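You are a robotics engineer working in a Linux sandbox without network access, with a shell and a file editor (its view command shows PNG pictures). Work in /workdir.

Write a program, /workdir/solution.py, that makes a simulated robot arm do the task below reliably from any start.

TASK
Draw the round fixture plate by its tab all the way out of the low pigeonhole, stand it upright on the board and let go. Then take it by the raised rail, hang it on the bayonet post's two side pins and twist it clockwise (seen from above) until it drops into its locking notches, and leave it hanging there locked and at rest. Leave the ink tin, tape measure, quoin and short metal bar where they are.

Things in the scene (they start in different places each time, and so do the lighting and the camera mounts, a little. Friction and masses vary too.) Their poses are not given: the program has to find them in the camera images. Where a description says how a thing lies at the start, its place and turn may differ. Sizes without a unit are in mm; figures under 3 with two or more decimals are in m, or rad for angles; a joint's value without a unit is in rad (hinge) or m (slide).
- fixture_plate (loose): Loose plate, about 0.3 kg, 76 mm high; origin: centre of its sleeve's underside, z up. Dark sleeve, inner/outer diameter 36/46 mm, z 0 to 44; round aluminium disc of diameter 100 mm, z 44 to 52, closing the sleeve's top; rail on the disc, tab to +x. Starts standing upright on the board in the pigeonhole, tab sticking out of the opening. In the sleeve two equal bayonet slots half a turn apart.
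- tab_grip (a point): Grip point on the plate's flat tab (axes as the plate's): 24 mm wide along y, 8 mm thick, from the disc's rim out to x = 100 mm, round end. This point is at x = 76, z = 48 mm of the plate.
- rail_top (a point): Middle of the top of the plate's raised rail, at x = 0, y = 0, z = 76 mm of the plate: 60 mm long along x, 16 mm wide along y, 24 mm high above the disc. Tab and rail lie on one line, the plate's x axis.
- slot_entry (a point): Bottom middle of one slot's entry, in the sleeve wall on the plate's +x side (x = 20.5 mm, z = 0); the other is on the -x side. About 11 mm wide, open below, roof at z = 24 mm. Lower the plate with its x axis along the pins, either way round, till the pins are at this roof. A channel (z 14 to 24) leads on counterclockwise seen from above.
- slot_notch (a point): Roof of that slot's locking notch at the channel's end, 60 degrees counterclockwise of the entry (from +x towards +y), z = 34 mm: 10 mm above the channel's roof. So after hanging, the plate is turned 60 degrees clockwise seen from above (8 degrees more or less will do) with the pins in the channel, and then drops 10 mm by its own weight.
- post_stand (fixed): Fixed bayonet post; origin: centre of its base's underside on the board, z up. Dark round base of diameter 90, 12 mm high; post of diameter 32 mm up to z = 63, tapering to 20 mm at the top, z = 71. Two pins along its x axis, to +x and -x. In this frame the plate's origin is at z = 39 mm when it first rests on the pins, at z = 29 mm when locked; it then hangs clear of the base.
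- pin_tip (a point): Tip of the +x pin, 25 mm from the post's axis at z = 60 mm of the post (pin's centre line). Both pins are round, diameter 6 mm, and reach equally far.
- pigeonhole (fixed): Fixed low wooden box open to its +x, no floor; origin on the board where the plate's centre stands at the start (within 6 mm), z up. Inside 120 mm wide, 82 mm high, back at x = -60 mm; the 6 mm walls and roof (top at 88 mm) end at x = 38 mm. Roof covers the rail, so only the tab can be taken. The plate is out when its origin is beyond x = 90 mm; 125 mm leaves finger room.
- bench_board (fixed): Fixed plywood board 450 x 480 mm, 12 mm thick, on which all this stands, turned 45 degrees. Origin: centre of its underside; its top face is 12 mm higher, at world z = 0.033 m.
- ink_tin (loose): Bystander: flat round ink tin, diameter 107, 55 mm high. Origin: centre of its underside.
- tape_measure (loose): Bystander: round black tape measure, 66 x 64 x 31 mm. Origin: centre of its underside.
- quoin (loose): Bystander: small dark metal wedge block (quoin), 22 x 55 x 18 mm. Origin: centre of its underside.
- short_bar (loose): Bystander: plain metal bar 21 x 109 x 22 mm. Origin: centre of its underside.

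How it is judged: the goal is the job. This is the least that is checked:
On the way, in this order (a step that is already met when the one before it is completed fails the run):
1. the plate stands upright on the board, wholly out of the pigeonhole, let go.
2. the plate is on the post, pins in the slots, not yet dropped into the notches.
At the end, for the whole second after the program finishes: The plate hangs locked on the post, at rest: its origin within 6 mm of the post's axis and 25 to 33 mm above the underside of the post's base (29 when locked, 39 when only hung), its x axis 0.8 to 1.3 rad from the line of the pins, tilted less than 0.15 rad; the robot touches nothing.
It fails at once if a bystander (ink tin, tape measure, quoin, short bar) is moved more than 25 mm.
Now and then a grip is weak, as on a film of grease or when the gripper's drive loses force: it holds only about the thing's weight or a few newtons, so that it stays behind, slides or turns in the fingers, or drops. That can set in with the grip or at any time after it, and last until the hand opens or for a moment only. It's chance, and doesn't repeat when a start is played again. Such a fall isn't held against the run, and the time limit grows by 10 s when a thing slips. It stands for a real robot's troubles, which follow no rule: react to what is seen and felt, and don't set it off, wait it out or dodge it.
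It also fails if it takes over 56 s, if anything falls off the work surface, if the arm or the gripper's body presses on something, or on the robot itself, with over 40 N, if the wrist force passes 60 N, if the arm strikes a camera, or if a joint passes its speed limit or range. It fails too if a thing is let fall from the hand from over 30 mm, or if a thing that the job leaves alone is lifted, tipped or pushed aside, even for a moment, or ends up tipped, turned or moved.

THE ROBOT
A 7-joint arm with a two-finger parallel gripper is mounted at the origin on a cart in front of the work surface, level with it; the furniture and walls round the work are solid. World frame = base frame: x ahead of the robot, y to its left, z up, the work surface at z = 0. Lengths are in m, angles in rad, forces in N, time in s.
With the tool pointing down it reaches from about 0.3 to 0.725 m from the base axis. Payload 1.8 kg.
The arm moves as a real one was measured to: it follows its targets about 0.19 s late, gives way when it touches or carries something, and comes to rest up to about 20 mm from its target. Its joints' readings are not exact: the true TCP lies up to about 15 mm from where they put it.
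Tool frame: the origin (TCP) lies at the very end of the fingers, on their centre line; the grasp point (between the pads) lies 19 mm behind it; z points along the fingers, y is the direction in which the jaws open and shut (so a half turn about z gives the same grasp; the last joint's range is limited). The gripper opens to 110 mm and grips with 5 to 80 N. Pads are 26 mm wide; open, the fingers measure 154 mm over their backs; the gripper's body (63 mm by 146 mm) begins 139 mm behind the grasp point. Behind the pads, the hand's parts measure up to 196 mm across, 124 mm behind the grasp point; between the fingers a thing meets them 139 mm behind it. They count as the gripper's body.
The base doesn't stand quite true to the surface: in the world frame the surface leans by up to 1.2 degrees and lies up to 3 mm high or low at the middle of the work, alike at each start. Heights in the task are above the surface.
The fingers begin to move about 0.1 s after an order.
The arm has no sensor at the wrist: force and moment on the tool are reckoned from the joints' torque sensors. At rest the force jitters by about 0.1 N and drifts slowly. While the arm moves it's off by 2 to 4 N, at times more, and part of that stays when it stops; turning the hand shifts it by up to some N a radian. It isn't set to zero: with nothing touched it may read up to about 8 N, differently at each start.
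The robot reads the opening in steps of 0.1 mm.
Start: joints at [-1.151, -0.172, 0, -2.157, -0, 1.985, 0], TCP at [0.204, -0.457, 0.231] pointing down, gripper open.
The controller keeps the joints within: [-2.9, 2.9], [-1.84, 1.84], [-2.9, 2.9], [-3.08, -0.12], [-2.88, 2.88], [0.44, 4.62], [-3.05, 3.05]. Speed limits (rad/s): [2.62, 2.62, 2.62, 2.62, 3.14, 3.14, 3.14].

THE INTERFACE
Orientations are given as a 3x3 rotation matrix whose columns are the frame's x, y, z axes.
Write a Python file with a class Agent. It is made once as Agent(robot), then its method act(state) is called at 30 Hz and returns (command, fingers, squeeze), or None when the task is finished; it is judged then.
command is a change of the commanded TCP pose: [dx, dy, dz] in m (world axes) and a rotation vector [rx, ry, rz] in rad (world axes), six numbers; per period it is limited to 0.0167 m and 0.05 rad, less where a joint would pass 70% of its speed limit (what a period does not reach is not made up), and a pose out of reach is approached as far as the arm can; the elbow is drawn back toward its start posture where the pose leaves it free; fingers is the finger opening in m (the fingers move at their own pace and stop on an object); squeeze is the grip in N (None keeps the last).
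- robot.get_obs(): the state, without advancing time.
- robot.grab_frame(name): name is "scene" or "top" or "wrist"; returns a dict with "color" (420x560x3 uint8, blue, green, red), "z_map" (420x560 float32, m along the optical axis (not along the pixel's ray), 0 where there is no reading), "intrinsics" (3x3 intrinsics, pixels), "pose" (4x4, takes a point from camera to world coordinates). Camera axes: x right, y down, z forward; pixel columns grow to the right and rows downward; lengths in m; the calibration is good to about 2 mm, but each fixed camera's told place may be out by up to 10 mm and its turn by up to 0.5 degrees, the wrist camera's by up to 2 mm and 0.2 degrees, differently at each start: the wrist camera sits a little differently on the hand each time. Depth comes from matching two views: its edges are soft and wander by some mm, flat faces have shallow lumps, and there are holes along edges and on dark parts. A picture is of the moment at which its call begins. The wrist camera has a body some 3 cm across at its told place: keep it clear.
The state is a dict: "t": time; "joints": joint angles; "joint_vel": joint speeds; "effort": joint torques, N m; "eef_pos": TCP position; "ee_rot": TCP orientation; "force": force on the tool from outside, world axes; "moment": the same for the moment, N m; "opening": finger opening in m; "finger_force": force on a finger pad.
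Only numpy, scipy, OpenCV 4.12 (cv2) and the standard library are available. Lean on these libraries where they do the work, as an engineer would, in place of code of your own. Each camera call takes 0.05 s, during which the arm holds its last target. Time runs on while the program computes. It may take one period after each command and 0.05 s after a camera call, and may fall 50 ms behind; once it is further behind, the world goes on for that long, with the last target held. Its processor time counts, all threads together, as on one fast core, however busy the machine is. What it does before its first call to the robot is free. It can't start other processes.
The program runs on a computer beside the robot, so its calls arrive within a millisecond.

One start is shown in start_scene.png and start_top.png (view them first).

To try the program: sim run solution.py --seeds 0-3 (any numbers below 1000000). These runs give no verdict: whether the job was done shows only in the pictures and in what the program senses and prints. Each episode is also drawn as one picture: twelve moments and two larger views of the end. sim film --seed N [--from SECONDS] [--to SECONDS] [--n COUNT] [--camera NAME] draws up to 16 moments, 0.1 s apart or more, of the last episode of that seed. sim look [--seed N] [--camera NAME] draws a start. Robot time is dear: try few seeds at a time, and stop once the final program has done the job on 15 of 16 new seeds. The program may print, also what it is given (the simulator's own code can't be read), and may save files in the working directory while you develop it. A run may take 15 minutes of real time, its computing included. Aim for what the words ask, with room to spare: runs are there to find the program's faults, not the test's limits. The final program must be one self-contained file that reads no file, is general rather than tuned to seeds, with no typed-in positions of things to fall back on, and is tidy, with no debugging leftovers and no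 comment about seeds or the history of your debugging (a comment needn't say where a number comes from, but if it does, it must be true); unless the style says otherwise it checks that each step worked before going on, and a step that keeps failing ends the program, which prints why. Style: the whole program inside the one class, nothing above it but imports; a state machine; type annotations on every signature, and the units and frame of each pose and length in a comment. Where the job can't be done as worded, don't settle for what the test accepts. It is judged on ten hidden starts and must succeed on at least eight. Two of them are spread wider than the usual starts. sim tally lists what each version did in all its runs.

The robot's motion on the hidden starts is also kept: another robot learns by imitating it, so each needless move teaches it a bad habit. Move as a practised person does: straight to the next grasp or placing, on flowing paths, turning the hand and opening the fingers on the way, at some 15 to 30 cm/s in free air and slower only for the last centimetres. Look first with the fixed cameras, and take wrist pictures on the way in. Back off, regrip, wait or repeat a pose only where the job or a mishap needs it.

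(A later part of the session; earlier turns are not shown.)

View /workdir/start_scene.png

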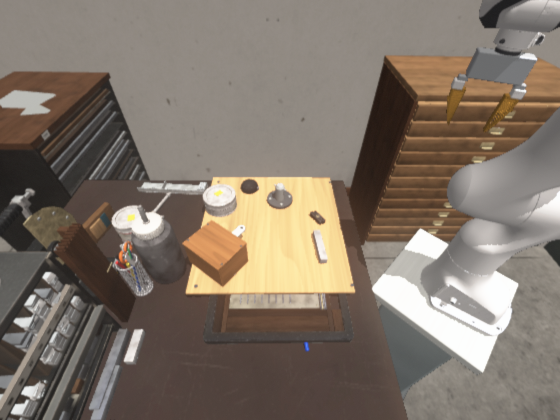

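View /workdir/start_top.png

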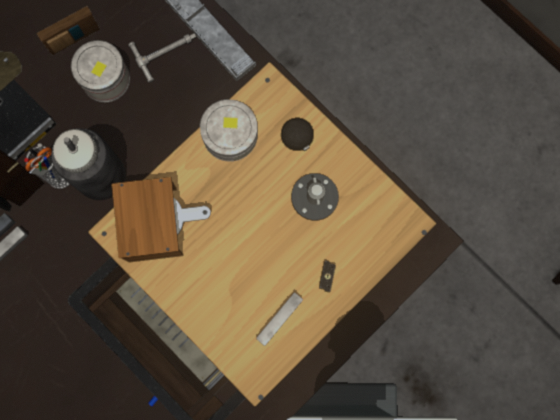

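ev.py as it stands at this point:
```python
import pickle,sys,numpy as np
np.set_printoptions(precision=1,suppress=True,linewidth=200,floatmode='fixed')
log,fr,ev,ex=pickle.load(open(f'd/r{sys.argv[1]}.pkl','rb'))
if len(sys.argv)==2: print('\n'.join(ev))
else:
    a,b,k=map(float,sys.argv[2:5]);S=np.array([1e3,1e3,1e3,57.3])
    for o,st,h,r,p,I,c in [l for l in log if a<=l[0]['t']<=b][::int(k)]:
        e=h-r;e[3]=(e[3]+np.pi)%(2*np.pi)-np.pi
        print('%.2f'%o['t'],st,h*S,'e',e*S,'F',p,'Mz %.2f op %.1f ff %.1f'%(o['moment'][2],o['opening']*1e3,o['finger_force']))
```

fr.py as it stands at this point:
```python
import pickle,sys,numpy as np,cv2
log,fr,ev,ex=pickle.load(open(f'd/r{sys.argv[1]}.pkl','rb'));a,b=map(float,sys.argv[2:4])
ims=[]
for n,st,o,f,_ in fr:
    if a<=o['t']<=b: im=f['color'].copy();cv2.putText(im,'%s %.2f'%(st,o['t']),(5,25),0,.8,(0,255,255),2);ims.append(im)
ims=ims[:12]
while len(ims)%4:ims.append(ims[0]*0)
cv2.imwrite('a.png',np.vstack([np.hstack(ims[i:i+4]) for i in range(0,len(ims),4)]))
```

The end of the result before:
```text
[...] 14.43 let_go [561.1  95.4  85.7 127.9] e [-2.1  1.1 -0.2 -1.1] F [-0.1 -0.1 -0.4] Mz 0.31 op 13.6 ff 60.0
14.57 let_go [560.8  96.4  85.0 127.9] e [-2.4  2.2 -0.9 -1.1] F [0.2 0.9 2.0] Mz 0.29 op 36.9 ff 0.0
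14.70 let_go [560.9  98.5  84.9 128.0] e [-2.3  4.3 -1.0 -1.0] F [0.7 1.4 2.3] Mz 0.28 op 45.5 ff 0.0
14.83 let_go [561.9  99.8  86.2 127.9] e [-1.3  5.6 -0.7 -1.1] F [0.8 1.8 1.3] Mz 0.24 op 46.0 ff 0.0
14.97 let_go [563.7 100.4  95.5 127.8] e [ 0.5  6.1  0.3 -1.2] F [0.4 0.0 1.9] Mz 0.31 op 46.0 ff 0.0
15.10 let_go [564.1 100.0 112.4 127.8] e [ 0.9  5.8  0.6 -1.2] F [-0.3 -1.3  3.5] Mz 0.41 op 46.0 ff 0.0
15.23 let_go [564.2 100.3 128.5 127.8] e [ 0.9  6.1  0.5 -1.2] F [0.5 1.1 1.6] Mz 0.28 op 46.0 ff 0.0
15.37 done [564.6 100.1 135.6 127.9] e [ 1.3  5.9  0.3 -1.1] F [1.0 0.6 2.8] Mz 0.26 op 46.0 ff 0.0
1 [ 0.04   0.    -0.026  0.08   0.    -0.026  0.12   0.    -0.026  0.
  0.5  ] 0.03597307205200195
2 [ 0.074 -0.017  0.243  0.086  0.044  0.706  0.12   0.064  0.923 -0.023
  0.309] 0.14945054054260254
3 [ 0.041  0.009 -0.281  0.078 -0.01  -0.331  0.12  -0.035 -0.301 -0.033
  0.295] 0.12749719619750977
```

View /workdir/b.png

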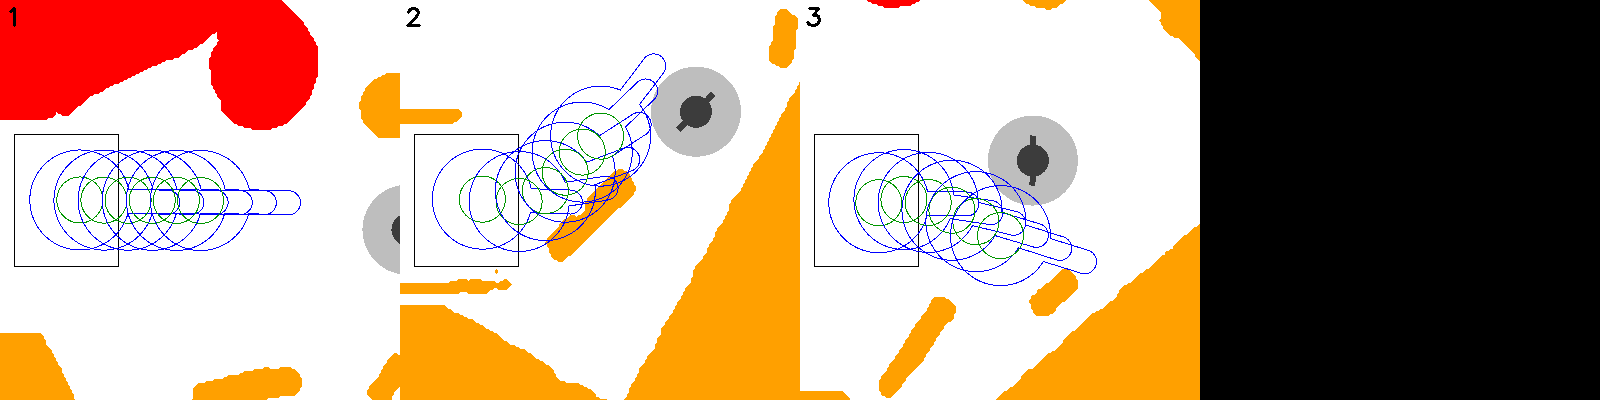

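View /workdir/pics/film_39_2.png

```bash
cd /workdir; python3 ev.py 2; python3 ev.py 2 9.5 30 4;python3 ev.py 3; python3 fr.py 2 9 20
```

View /workdir/a.png

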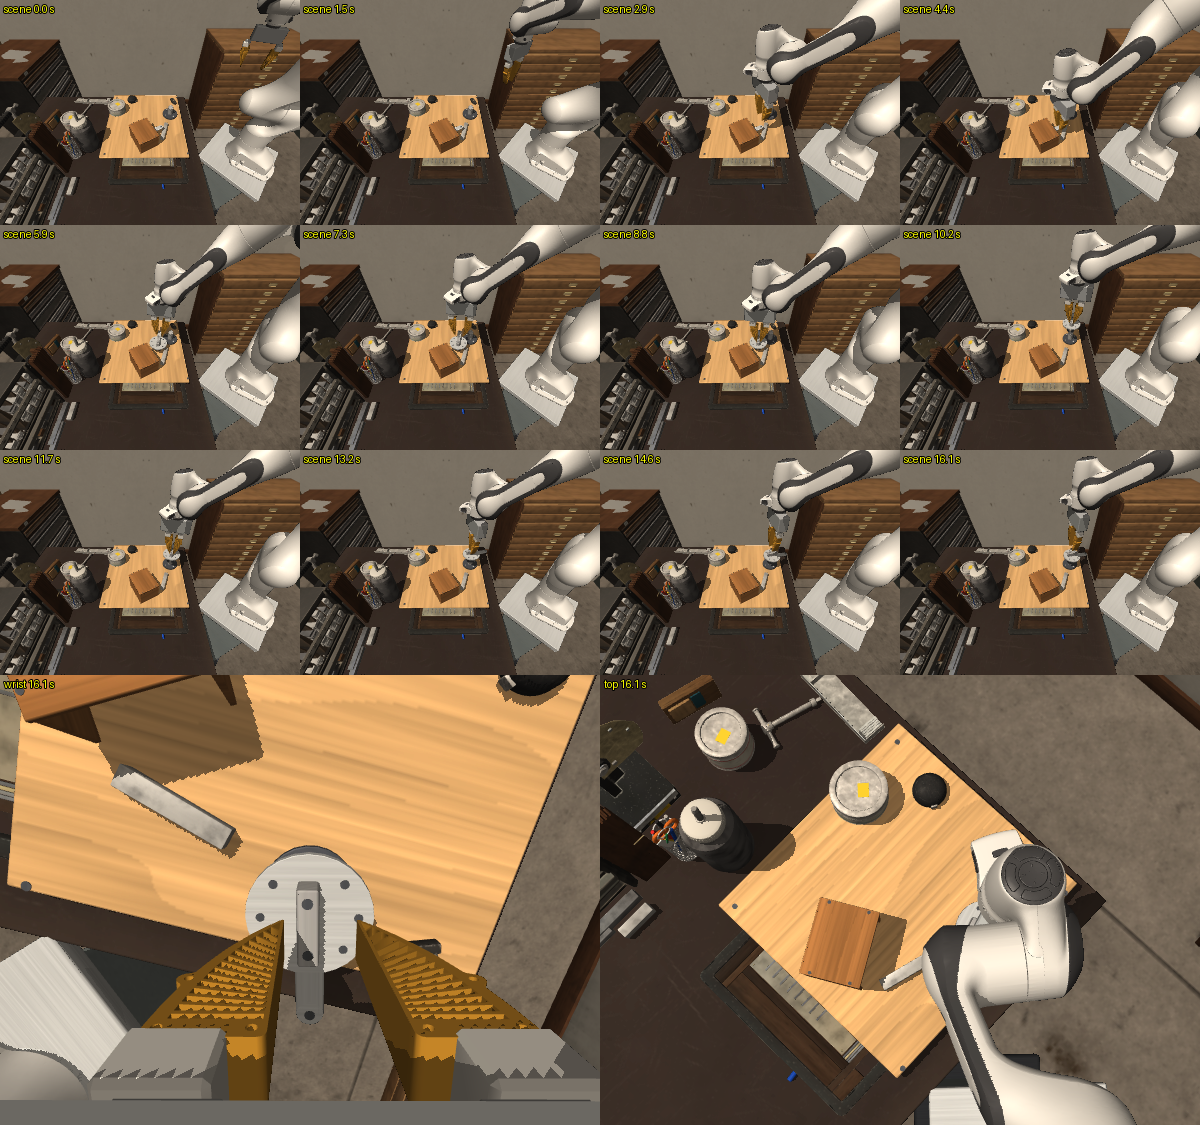

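```text
0.05 reach_tab ENTER hand [203.7 -459.9 186.0 -65.9] grip [0.0 0.0 0.0 0.0]
1.68 reach_tab post [419.4 48.5 0.0 0.0] hand [369.9 -145.7 158.2 3.6] board [  0.    0.   20.4  16.4 -14.6]
1.68 reach_tab box None plate [409.2 289.4 0.0 -105.7]
2.00 reach_tab post None hand [416.9 -51.2 144.2 21.1] board [ -8.1 -12.8  20.2  22.5 -12.6]
2.00 reach_tab box None plate [409.2 289.4 0.0 -105.7]
2.32 reach_tab post [438.6 60.7 0.0 0.0] hand [432.4 30.4 130.6 39.3] board [ -8.1 -12.8  19.8  27.8  -9.4]
2.32 reach_tab box None plate [409.2 289.4 0.0 -105.7]
2.63 reach_tab post [431.8 62.5 0.0 0.0] hand [412.5 119.8 118.4 57.4] board [  3.1 -13.3  20.1  31.9  -4.8]
2.63 reach_tab box [402.4 293.9 0.0 -104.8] plate [409.2 289.4 0.0 -105.7]
2.95 reach_tab post [443.6 62.0 0.0 0.0] hand [401.5 197.2 106.9 71.3] board [-3.7 -8.9 19.4 35.5  0.2]
2.95 reach_tab box [413.3 292.5 0.0 -104.9] plate [411.7 287.5 0.0 -108.1]
3.27 reach_tab post [439.6 60.3 0.0 0.0] hand [387.3 211.6 79.6 72.0] board [ 0.4 -5.7 19.4 35.8  2.7]
3.27 reach_tab box [409.3 291.4 0.0 -104.8] plate [410.4 287.5 0.0 -107.3]
3.78 draw ENTER hand [387.9 213.5 36.6 73.2] grip [0.0 0.0 0.0 0.0]
3.82 draw plan [ 0.074 -0.017  0.243  0.086  0.044  0.706  0.12   0.064  0.923 -0.023
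  0.309] 0.14s
4.53 draw box [408.0 291.3 0.0 -104.7] plate [410.1 287.3 0.0 -106.8]
4.85 draw box [408.4 289.0 0.0 -104.8] plate [410.1 287.3 0.0 -106.8]
6.40 release ENTER hand [486.5 98.4 36.2 127.9] grip [76.0 0.0 37.1 180.0]
6.57 release plate [440.4 159.1 0.3 -51.5] guess [439.9 158.4 -0.9 -52.1]
6.62 reach_rail ENTER hand [487.7 98.1 39.3 127.8] grip [76.0 0.0 37.1 180.0]
7.42 reach_rail plate [441.5 161.4 0.1 -51.9] guess [440.4 159.1 0.3 -51.5]
8.47 reach_rail plate [442.2 161.6 0.2 -51.8] guess [441.3 160.4 -0.4 -51.2]
8.52 carry ENTER hand [441.3 160.4 55.5 128.8] grip [0.4 -1.5 55.3 -180.0]
8.92 carry plate [444.0 162.3 21.7 -51.7] guess [443.9 162.3 21.7 -51.5]
8.92 carry post [442.0 56.2 0.0 -59.0] hand [443.0 161.1 77.0 128.5] board [-1.6 -2.3 17.5 35.8  4.4]
9.23 carry plate [434.7 152.5 76.7 -52.5] guess [434.8 152.5 76.6 -52.0]
9.23 carry post [434.3 48.6 0.0 -59.0] hand [433.8 151.2 131.9 128.0] board [ 6.6  3.5 17.9 35.9  2.1]
9.55 carry plate [436.7 117.0 83.8 -55.1] guess [436.6 117.2 83.8 -54.7]
9.55 carry post [432.1 49.6 0.0 -59.0] hand [435.6 115.9 139.1 125.3] board [ 7.2  1.6 17.8 35.4  0.6]
9.87 carry plate [436.2 63.3 84.6 -58.2] guess [436.4 63.1 84.6 -58.4]
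9.87 carry post [431.5 48.3 0.0 -59.0] hand [435.3 62.1 139.8 121.6] board [ 5.6  0.7 17.9 33.6 -2.3]
10.15 carry post [433.3 50.8 0.0 -59.0] hand [434.6 52.0 138.9 121.0] board [ 3.3 -1.5 17.9 33.1 -2.7]
10.50 hang ENTER hand [434.1 50.7 137.9 121.0] grip [0.5 -1.5 55.3 -180.0]
11.60 twist ENTER hand [431.1 49.5 95.2 120.9] grip [0.5 -1.5 55.3 -180.0]
13.73 let_go ENTER hand [429.2 49.3 86.2 61.3] grip [0.5 -1.5 55.3 -180.0]
14.73 let_go plate [426.9 46.8 29.2 -118.1] guess [430.7 49.1 30.9 -118.7]
14.73 done ENTER hand [431.7 46.4 134.8 60.8] grip [0.5 -1.5 55.3 -180.0]
9.52 carry [435.8 123.4 139.2 125.7] e [-0.2  1.5  0.8 -0.2] F [ 0.4  1.3 -1.0] Mz 0.09 op 13.6 ff 60.0
9.70 carry [437.3  86.1 138.9 123.2] e [ 0.4 -0.4  0.1 -0.2] F [ 0.6  0.2 -0.6] Mz 0.16 op 13.6 ff 60.0
9.83 carry [436.2  66.7 139.3 121.9] e [ 0.8  1.9  0.5 -0.1] F [ 0.8  1.4 -0.8] Mz 0.20 op 13.6 ff 60.0
10.02 carry [435.3  52.5 138.8 120.9] e [-0.1 -0.1 -0.4 -0.2] F [-0.0 -1.1 -1.1] Mz 0.09 op 13.6 ff 60.0
10.20 carry [435.0  52.0 138.9 121.0] e [ 0.0  1.4 -0.3  0.0] F [ 0.8  0.9 -1.2] Mz 0.10 op 13.6 ff 60.0
10.33 carry [435.0  51.7 138.8 121.0] e [1.0 2.0 0.0 0.0] F [ 1.2  0.7 -1.2] Mz 0.09 op 13.6 ff 60.0
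10.47 carry [434.3  50.9 138.1 121.0] e [ 1.1  1.8 -0.4 -0.0] F [ 0.6  0.2 -1.5] Mz 0.09 op 13.6 ff 60.0
10.60 hang [433.9  50.5 137.7 120.9] e [ 1.0  1.3 -0.6 -0.1] F [ 0.0 -0.2  0.4] Mz 0.07 op 13.6 ff 60.0
10.73 hang [433.9  50.6 138.0 121.0] e [ 1.2  1.2 -0.2 -0.1] F [0.8 0.4 0.7] Mz 0.09 op 13.6 ff 60.0
10.87 hang [432.0  50.1 136.2 120.9] e [-0.7  0.8 -0.4 -0.1] F [ 0.0 -0.0  0.7] Mz 0.09 op 13.6 ff 60.0
11.00 hang [431.7  49.6 131.4 120.9] e [-1.1  0.3  0.1 -0.1] F [ 0.6 -1.0  1.4] Mz -0.00 op 13.6 ff 60.0
11.13 hang [432.2  49.6 122.3 120.9] e [-0.5  0.3 -0.2 -0.1] F [0.7 1.0 1.9] Mz 0.14 op 13.6 ff 60.0
11.27 hang [431.6  49.6 111.1 120.9] e [-1.1  0.3 -0.8 -0.1] F [0.5 1.0 1.7] Mz 0.14 op 13.6 ff 60.0
11.40 hang [431.3  49.6 102.2 120.9] e [-1.5  0.3 -0.4 -0.1] F [-0.3  0.5  1.3] Mz 0.12 op 13.6 ff 60.0
11.53 hang [431.2  49.5  96.6 120.9] e [-1.6  0.3 -0.0 -0.1] F [ 0.3 -0.1  0.4] Mz 0.07 op 13.6 ff 60.0
11.67 twist [430.8  49.4  94.8 120.9] e [-2.0  0.1  0.4 -0.1] F [ 0.3 -0.1  0.1] Mz 0.11 op 13.6 ff 60.0
11.80 twist [430.8  49.4  94.8 120.9] e [-2.0  0.1  0.6 -0.1] F [0.6 0.0 0.8] Mz 0.08 op 13.6 ff 60.0
11.93 twist [430.8  49.3  94.9 120.1] e [-2.0  0.1 -0.0 -0.1] F [0.4 0.5 1.3] Mz 0.11 op 13.6 ff 60.0
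12.07 twist [430.9  49.4  94.9 116.5] e [-1.9  0.1 -0.3 -0.4] F [1.6 0.2 0.7] Mz 0.04 op 13.6 ff 60.0
12.20 twist [430.9  49.1  95.0 109.8] e [-1.9 -0.2 -0.2 -0.5] F [0.8 0.2 0.7] Mz 0.09 op 13.6 ff 60.0
12.33 twist [430.9  48.9  95.0 100.9] e [-1.9 -0.4 -0.2 -0.4] F [1.6 0.4 1.5] Mz 0.07 op 13.6 ff 60.0
12.47 twist [430.9  48.9  95.0  91.3] e [-1.9 -0.3 -0.2 -0.2] F [0.4 0.9 1.0] Mz 0.09 op 13.6 ff 60.0
12.60 twist [430.8  49.2  94.9  81.6] e [-2.0 -0.1 -0.3 -0.1] F [-0.4  0.5 -0.0] Mz 0.00 op 13.6 ff 60.0
12.73 twist [430.7  49.5  94.8  72.7] e [-2.1  0.2 -0.4  0.2] F [0.5 1.3 1.1] Mz 0.08 op 13.6 ff 60.0
12.87 twist [430.7  49.7  94.7  66.1] e [-2.1  0.4 -0.5  0.5] F [-1.4  1.1  1.8] Mz -0.01 op 13.6 ff 60.0
13.00 twist [430.2  49.5  94.5  62.6] e [-2.5  0.2 -0.8  0.6] F [-0.4  1.6  1.1] Mz 0.03 op 13.6 ff 60.0
13.13 twist [430.0  49.4  94.8  61.6] e [-2.7  0.1 -0.4  0.6] F [0.1 1.4 0.6] Mz 0.02 op 13.6 ff 60.0
13.27 twist [430.0  49.4  95.2  61.4] e [-2.8  0.1 -0.0  0.4] F [-0.2  1.4  1.1] Mz 0.01 op 13.6 ff 60.0
13.40 twist [429.8  49.3  94.1  61.4] e [-3.0  0.1  0.4  0.4] F [-0.5  1.2  2.3] Mz -0.04 op 13.6 ff 60.0
13.53 twist [429.4  49.3  89.1  61.3] e [-3.4  0.0  0.9  0.3] F [-0.9  3.1  1.8] Mz 0.01 op 13.6 ff 60.0
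13.67 twist [429.2  49.3  86.2  61.3] e [-3.6  0.0  0.9  0.3] F [1.8 3.7 0.8] Mz 0.10 op 13.6 ff 60.0
13.80 let_go [429.2  49.3  86.2  61.3] e [-3.6  0.0  0.9  0.3] F [ 0.1 -0.1 -0.2] Mz 0.11 op 13.6 ff 60.0
13.93 let_go [429.0  49.0  85.9  61.2] e [-3.8 -0.3  0.6  0.2] F [ 1.3 -2.7  2.1] Mz 0.09 op 36.9 ff 0.0
14.07 let_go [429.1  48.5  85.9  61.1] e [-3.7 -0.8  0.6  0.1] F [ 0.7 -2.5  1.7] Mz 0.08 op 45.5 ff 0.0
14.20 let_go [429.5  48.1  86.4  61.0] e [-3.3 -1.2  0.2  0.0] F [ 0.8 -2.4  1.2] Mz 0.11 op 46.0 ff 0.0
14.33 let_go [430.4  47.5  94.6  61.0] e [-2.4 -1.8  0.1 -0.0] F [ 0.2 -2.2  1.0] Mz 0.07 op 46.0 ff 0.0
14.47 let_go [431.8  46.8 111.9  60.8] e [-1.0 -2.5  0.6 -0.2] F [ 0.8 -3.0  1.8] Mz 0.05 op 46.0 ff 0.0
14.60 let_go [432.2  46.6 127.7  60.8] e [-0.6 -2.7  0.3 -0.2] F [ 0.5 -1.8  3.9] Mz 0.10 op 46.0 ff 0.0
14.73 done [431.7  46.4 134.8  60.8] e [-1.0 -2.8  0.1 -0.2] F [ 0.4 -3.2  2.3] Mz 0.05 op 46.0 ff 0.0
0.05 reach_tab ENTER hand [204.8 -454.8 205.1 -65.9] grip [0.0 0.0 0.0 0.0]
1.92 reach_tab post [483.5 102.5 0.0 0.0] hand [425.6 -100.1 145.1 32.4] board [  0.    0.   22.7  19.4 -11.2]
1.92 reach_tab box None plate [433.5 256.9 0.0 -83.9]
2.23 reach_tab post [488.0 104.3 0.0 0.0] hand [455.3 -12.8 130.0 51.9] board [ 0.1 -2.1 22.7 24.3 -9.3]
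2.23 reach_tab box None plate [433.5 256.9 0.0 -83.9]
2.55 reach_tab post [487.8 107.8 0.0 0.0] hand [458.7 80.1 121.6 73.9] board [ 4.6 -2.5 22.5 28.9 -6.1]
2.55 reach_tab box [436.4 255.6 0.0 -85.1] plate [433.5 256.9 0.0 -83.9]
2.87 reach_tab post [489.7 111.4 0.0 0.0] hand [443.5 164.3 107.8 92.3] board [ 7.6 -3.8 22.3 32.5 -2.3]
2.87 reach_tab box [436.8 260.1 0.0 -85.3] plate [432.4 259.7 0.0 -87.1]
3.18 reach_tab post [487.1 110.9 0.0 0.0] hand [434.7 182.2 81.7 93.4] board [10.9 -0.6 22.1 33.2  0. ]
3.18 reach_tab box [434.0 259.2 0.0 -85.1] plate [432.4 259.5 0.0 -87.1]
3.80 draw ENTER hand [436.3 180.9 36.8 94.2] grip [0.0 0.0 0.0 0.0]
3.83 draw plan [ 0.041  0.009 -0.281  0.078 -0.01  -0.331  0.12  -0.035 -0.301 -0.033
  0.295] 0.12s
4.53 draw box [431.9 258.5 0.0 -85.1] plate [431.1 258.4 0.0 -85.8]
4.84 draw box [432.0 256.8 0.0 -85.0] plate [431.1 258.4 0.0 -85.8]
5.79 release ENTER hand [392.2 61.5 36.7 77.8] grip [76.0 0.0 37.1 180.0]
5.96 release plate [410.3 135.6 -0.1 -102.9] guess [408.3 135.7 -0.4 -102.2]
6.01 reach_rail ENTER hand [392.5 61.4 37.4 77.8] grip [76.0 0.0 37.1 180.0]
6.81 reach_rail plate [413.0 134.8 -0.1 -103.0] guess [410.3 135.6 -0.1 -102.9]
7.56 reach_rail plate [414.0 135.2 -0.1 -103.7] guess [412.5 134.5 -0.7 -103.1]
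7.61 carry ENTER hand [412.4 134.6 55.4 77.0] grip [1.0 -1.3 55.4 -180.0]
8.01 carry plate [416.2 135.7 22.1 -103.2] guess [416.2 135.6 22.0 -103.1]
8.01 carry post [485.1 107.1 0.0 -176.0] hand [414.7 134.9 77.5 76.9] board [ 8.4  3.  22.2 32.1  0.9]
8.32 carry plate [416.7 130.8 76.5 -104.7] guess [416.6 130.7 76.4 -104.2]
8.32 carry post [486.1 100.6 0.0 -176.0] hand [415.1 130.0 131.8 75.8] board [ 8.   7.4 22.4 32.2 -1. ]
8.64 carry plate [428.5 131.8 82.7 -117.6] guess [428.6 131.9 82.7 -117.1]
8.64 carry post [485.4 102.3 0.0 -176.0] hand [426.9 131.4 138.1 62.9] board [ 8.7  5.2 22.3 32.5 -1.5]
8.96 carry plate [451.4 119.7 83.5 -138.9] guess [451.7 119.6 83.5 -138.8]
8.96 carry post [485.2 101.0 0.0 -176.0] hand [450.1 119.8 138.9 41.2] board [ 8.6  4.7 22.3 31.4 -2.4]
9.28 carry plate [472.7 109.9 84.1 -161.4] guess [472.6 109.9 84.2 -161.2]
9.28 carry post [484.7 101.4 0.0 -176.0] hand [471.4 110.6 139.6 18.8] board [ 8.4  2.9 21.9 31.3 -2.9]
9.59 carry plate [484.9 104.1 83.4 -176.0] guess [484.7 104.2 83.4 -175.8]
9.59 carry post [484.9 102.3 0.0 -176.0] hand [483.7 105.2 138.8 4.2] board [ 7.7  1.5 21.7 31.1 -3.1]
9.78 carry post [485.4 102.8 0.0 -176.0] hand [484.4 105.2 138.9 3.5] board [ 7.1  1.  21.6 31.1 -3. ]
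9.82 hang ENTER hand [484.4 105.2 138.9 3.5] grip [1.2 -1.1 55.4 -180.0]
10.89 twist ENTER hand [483.9 103.6 95.2 3.7] grip [1.2 -1.1 55.4 -180.0]
13.03 let_go ENTER hand [484.5 105.6 85.5 -55.7] grip [1.2 -1.1 55.4 -180.0]
14.03 let_go plate [485.2 107.8 29.0 -234.1] guess [484.2 104.0 30.1 -235.7]
14.03 done ENTER hand [483.1 100.8 134.5 -56.1] grip [1.2 -1.1 55.4 -180.0]
```

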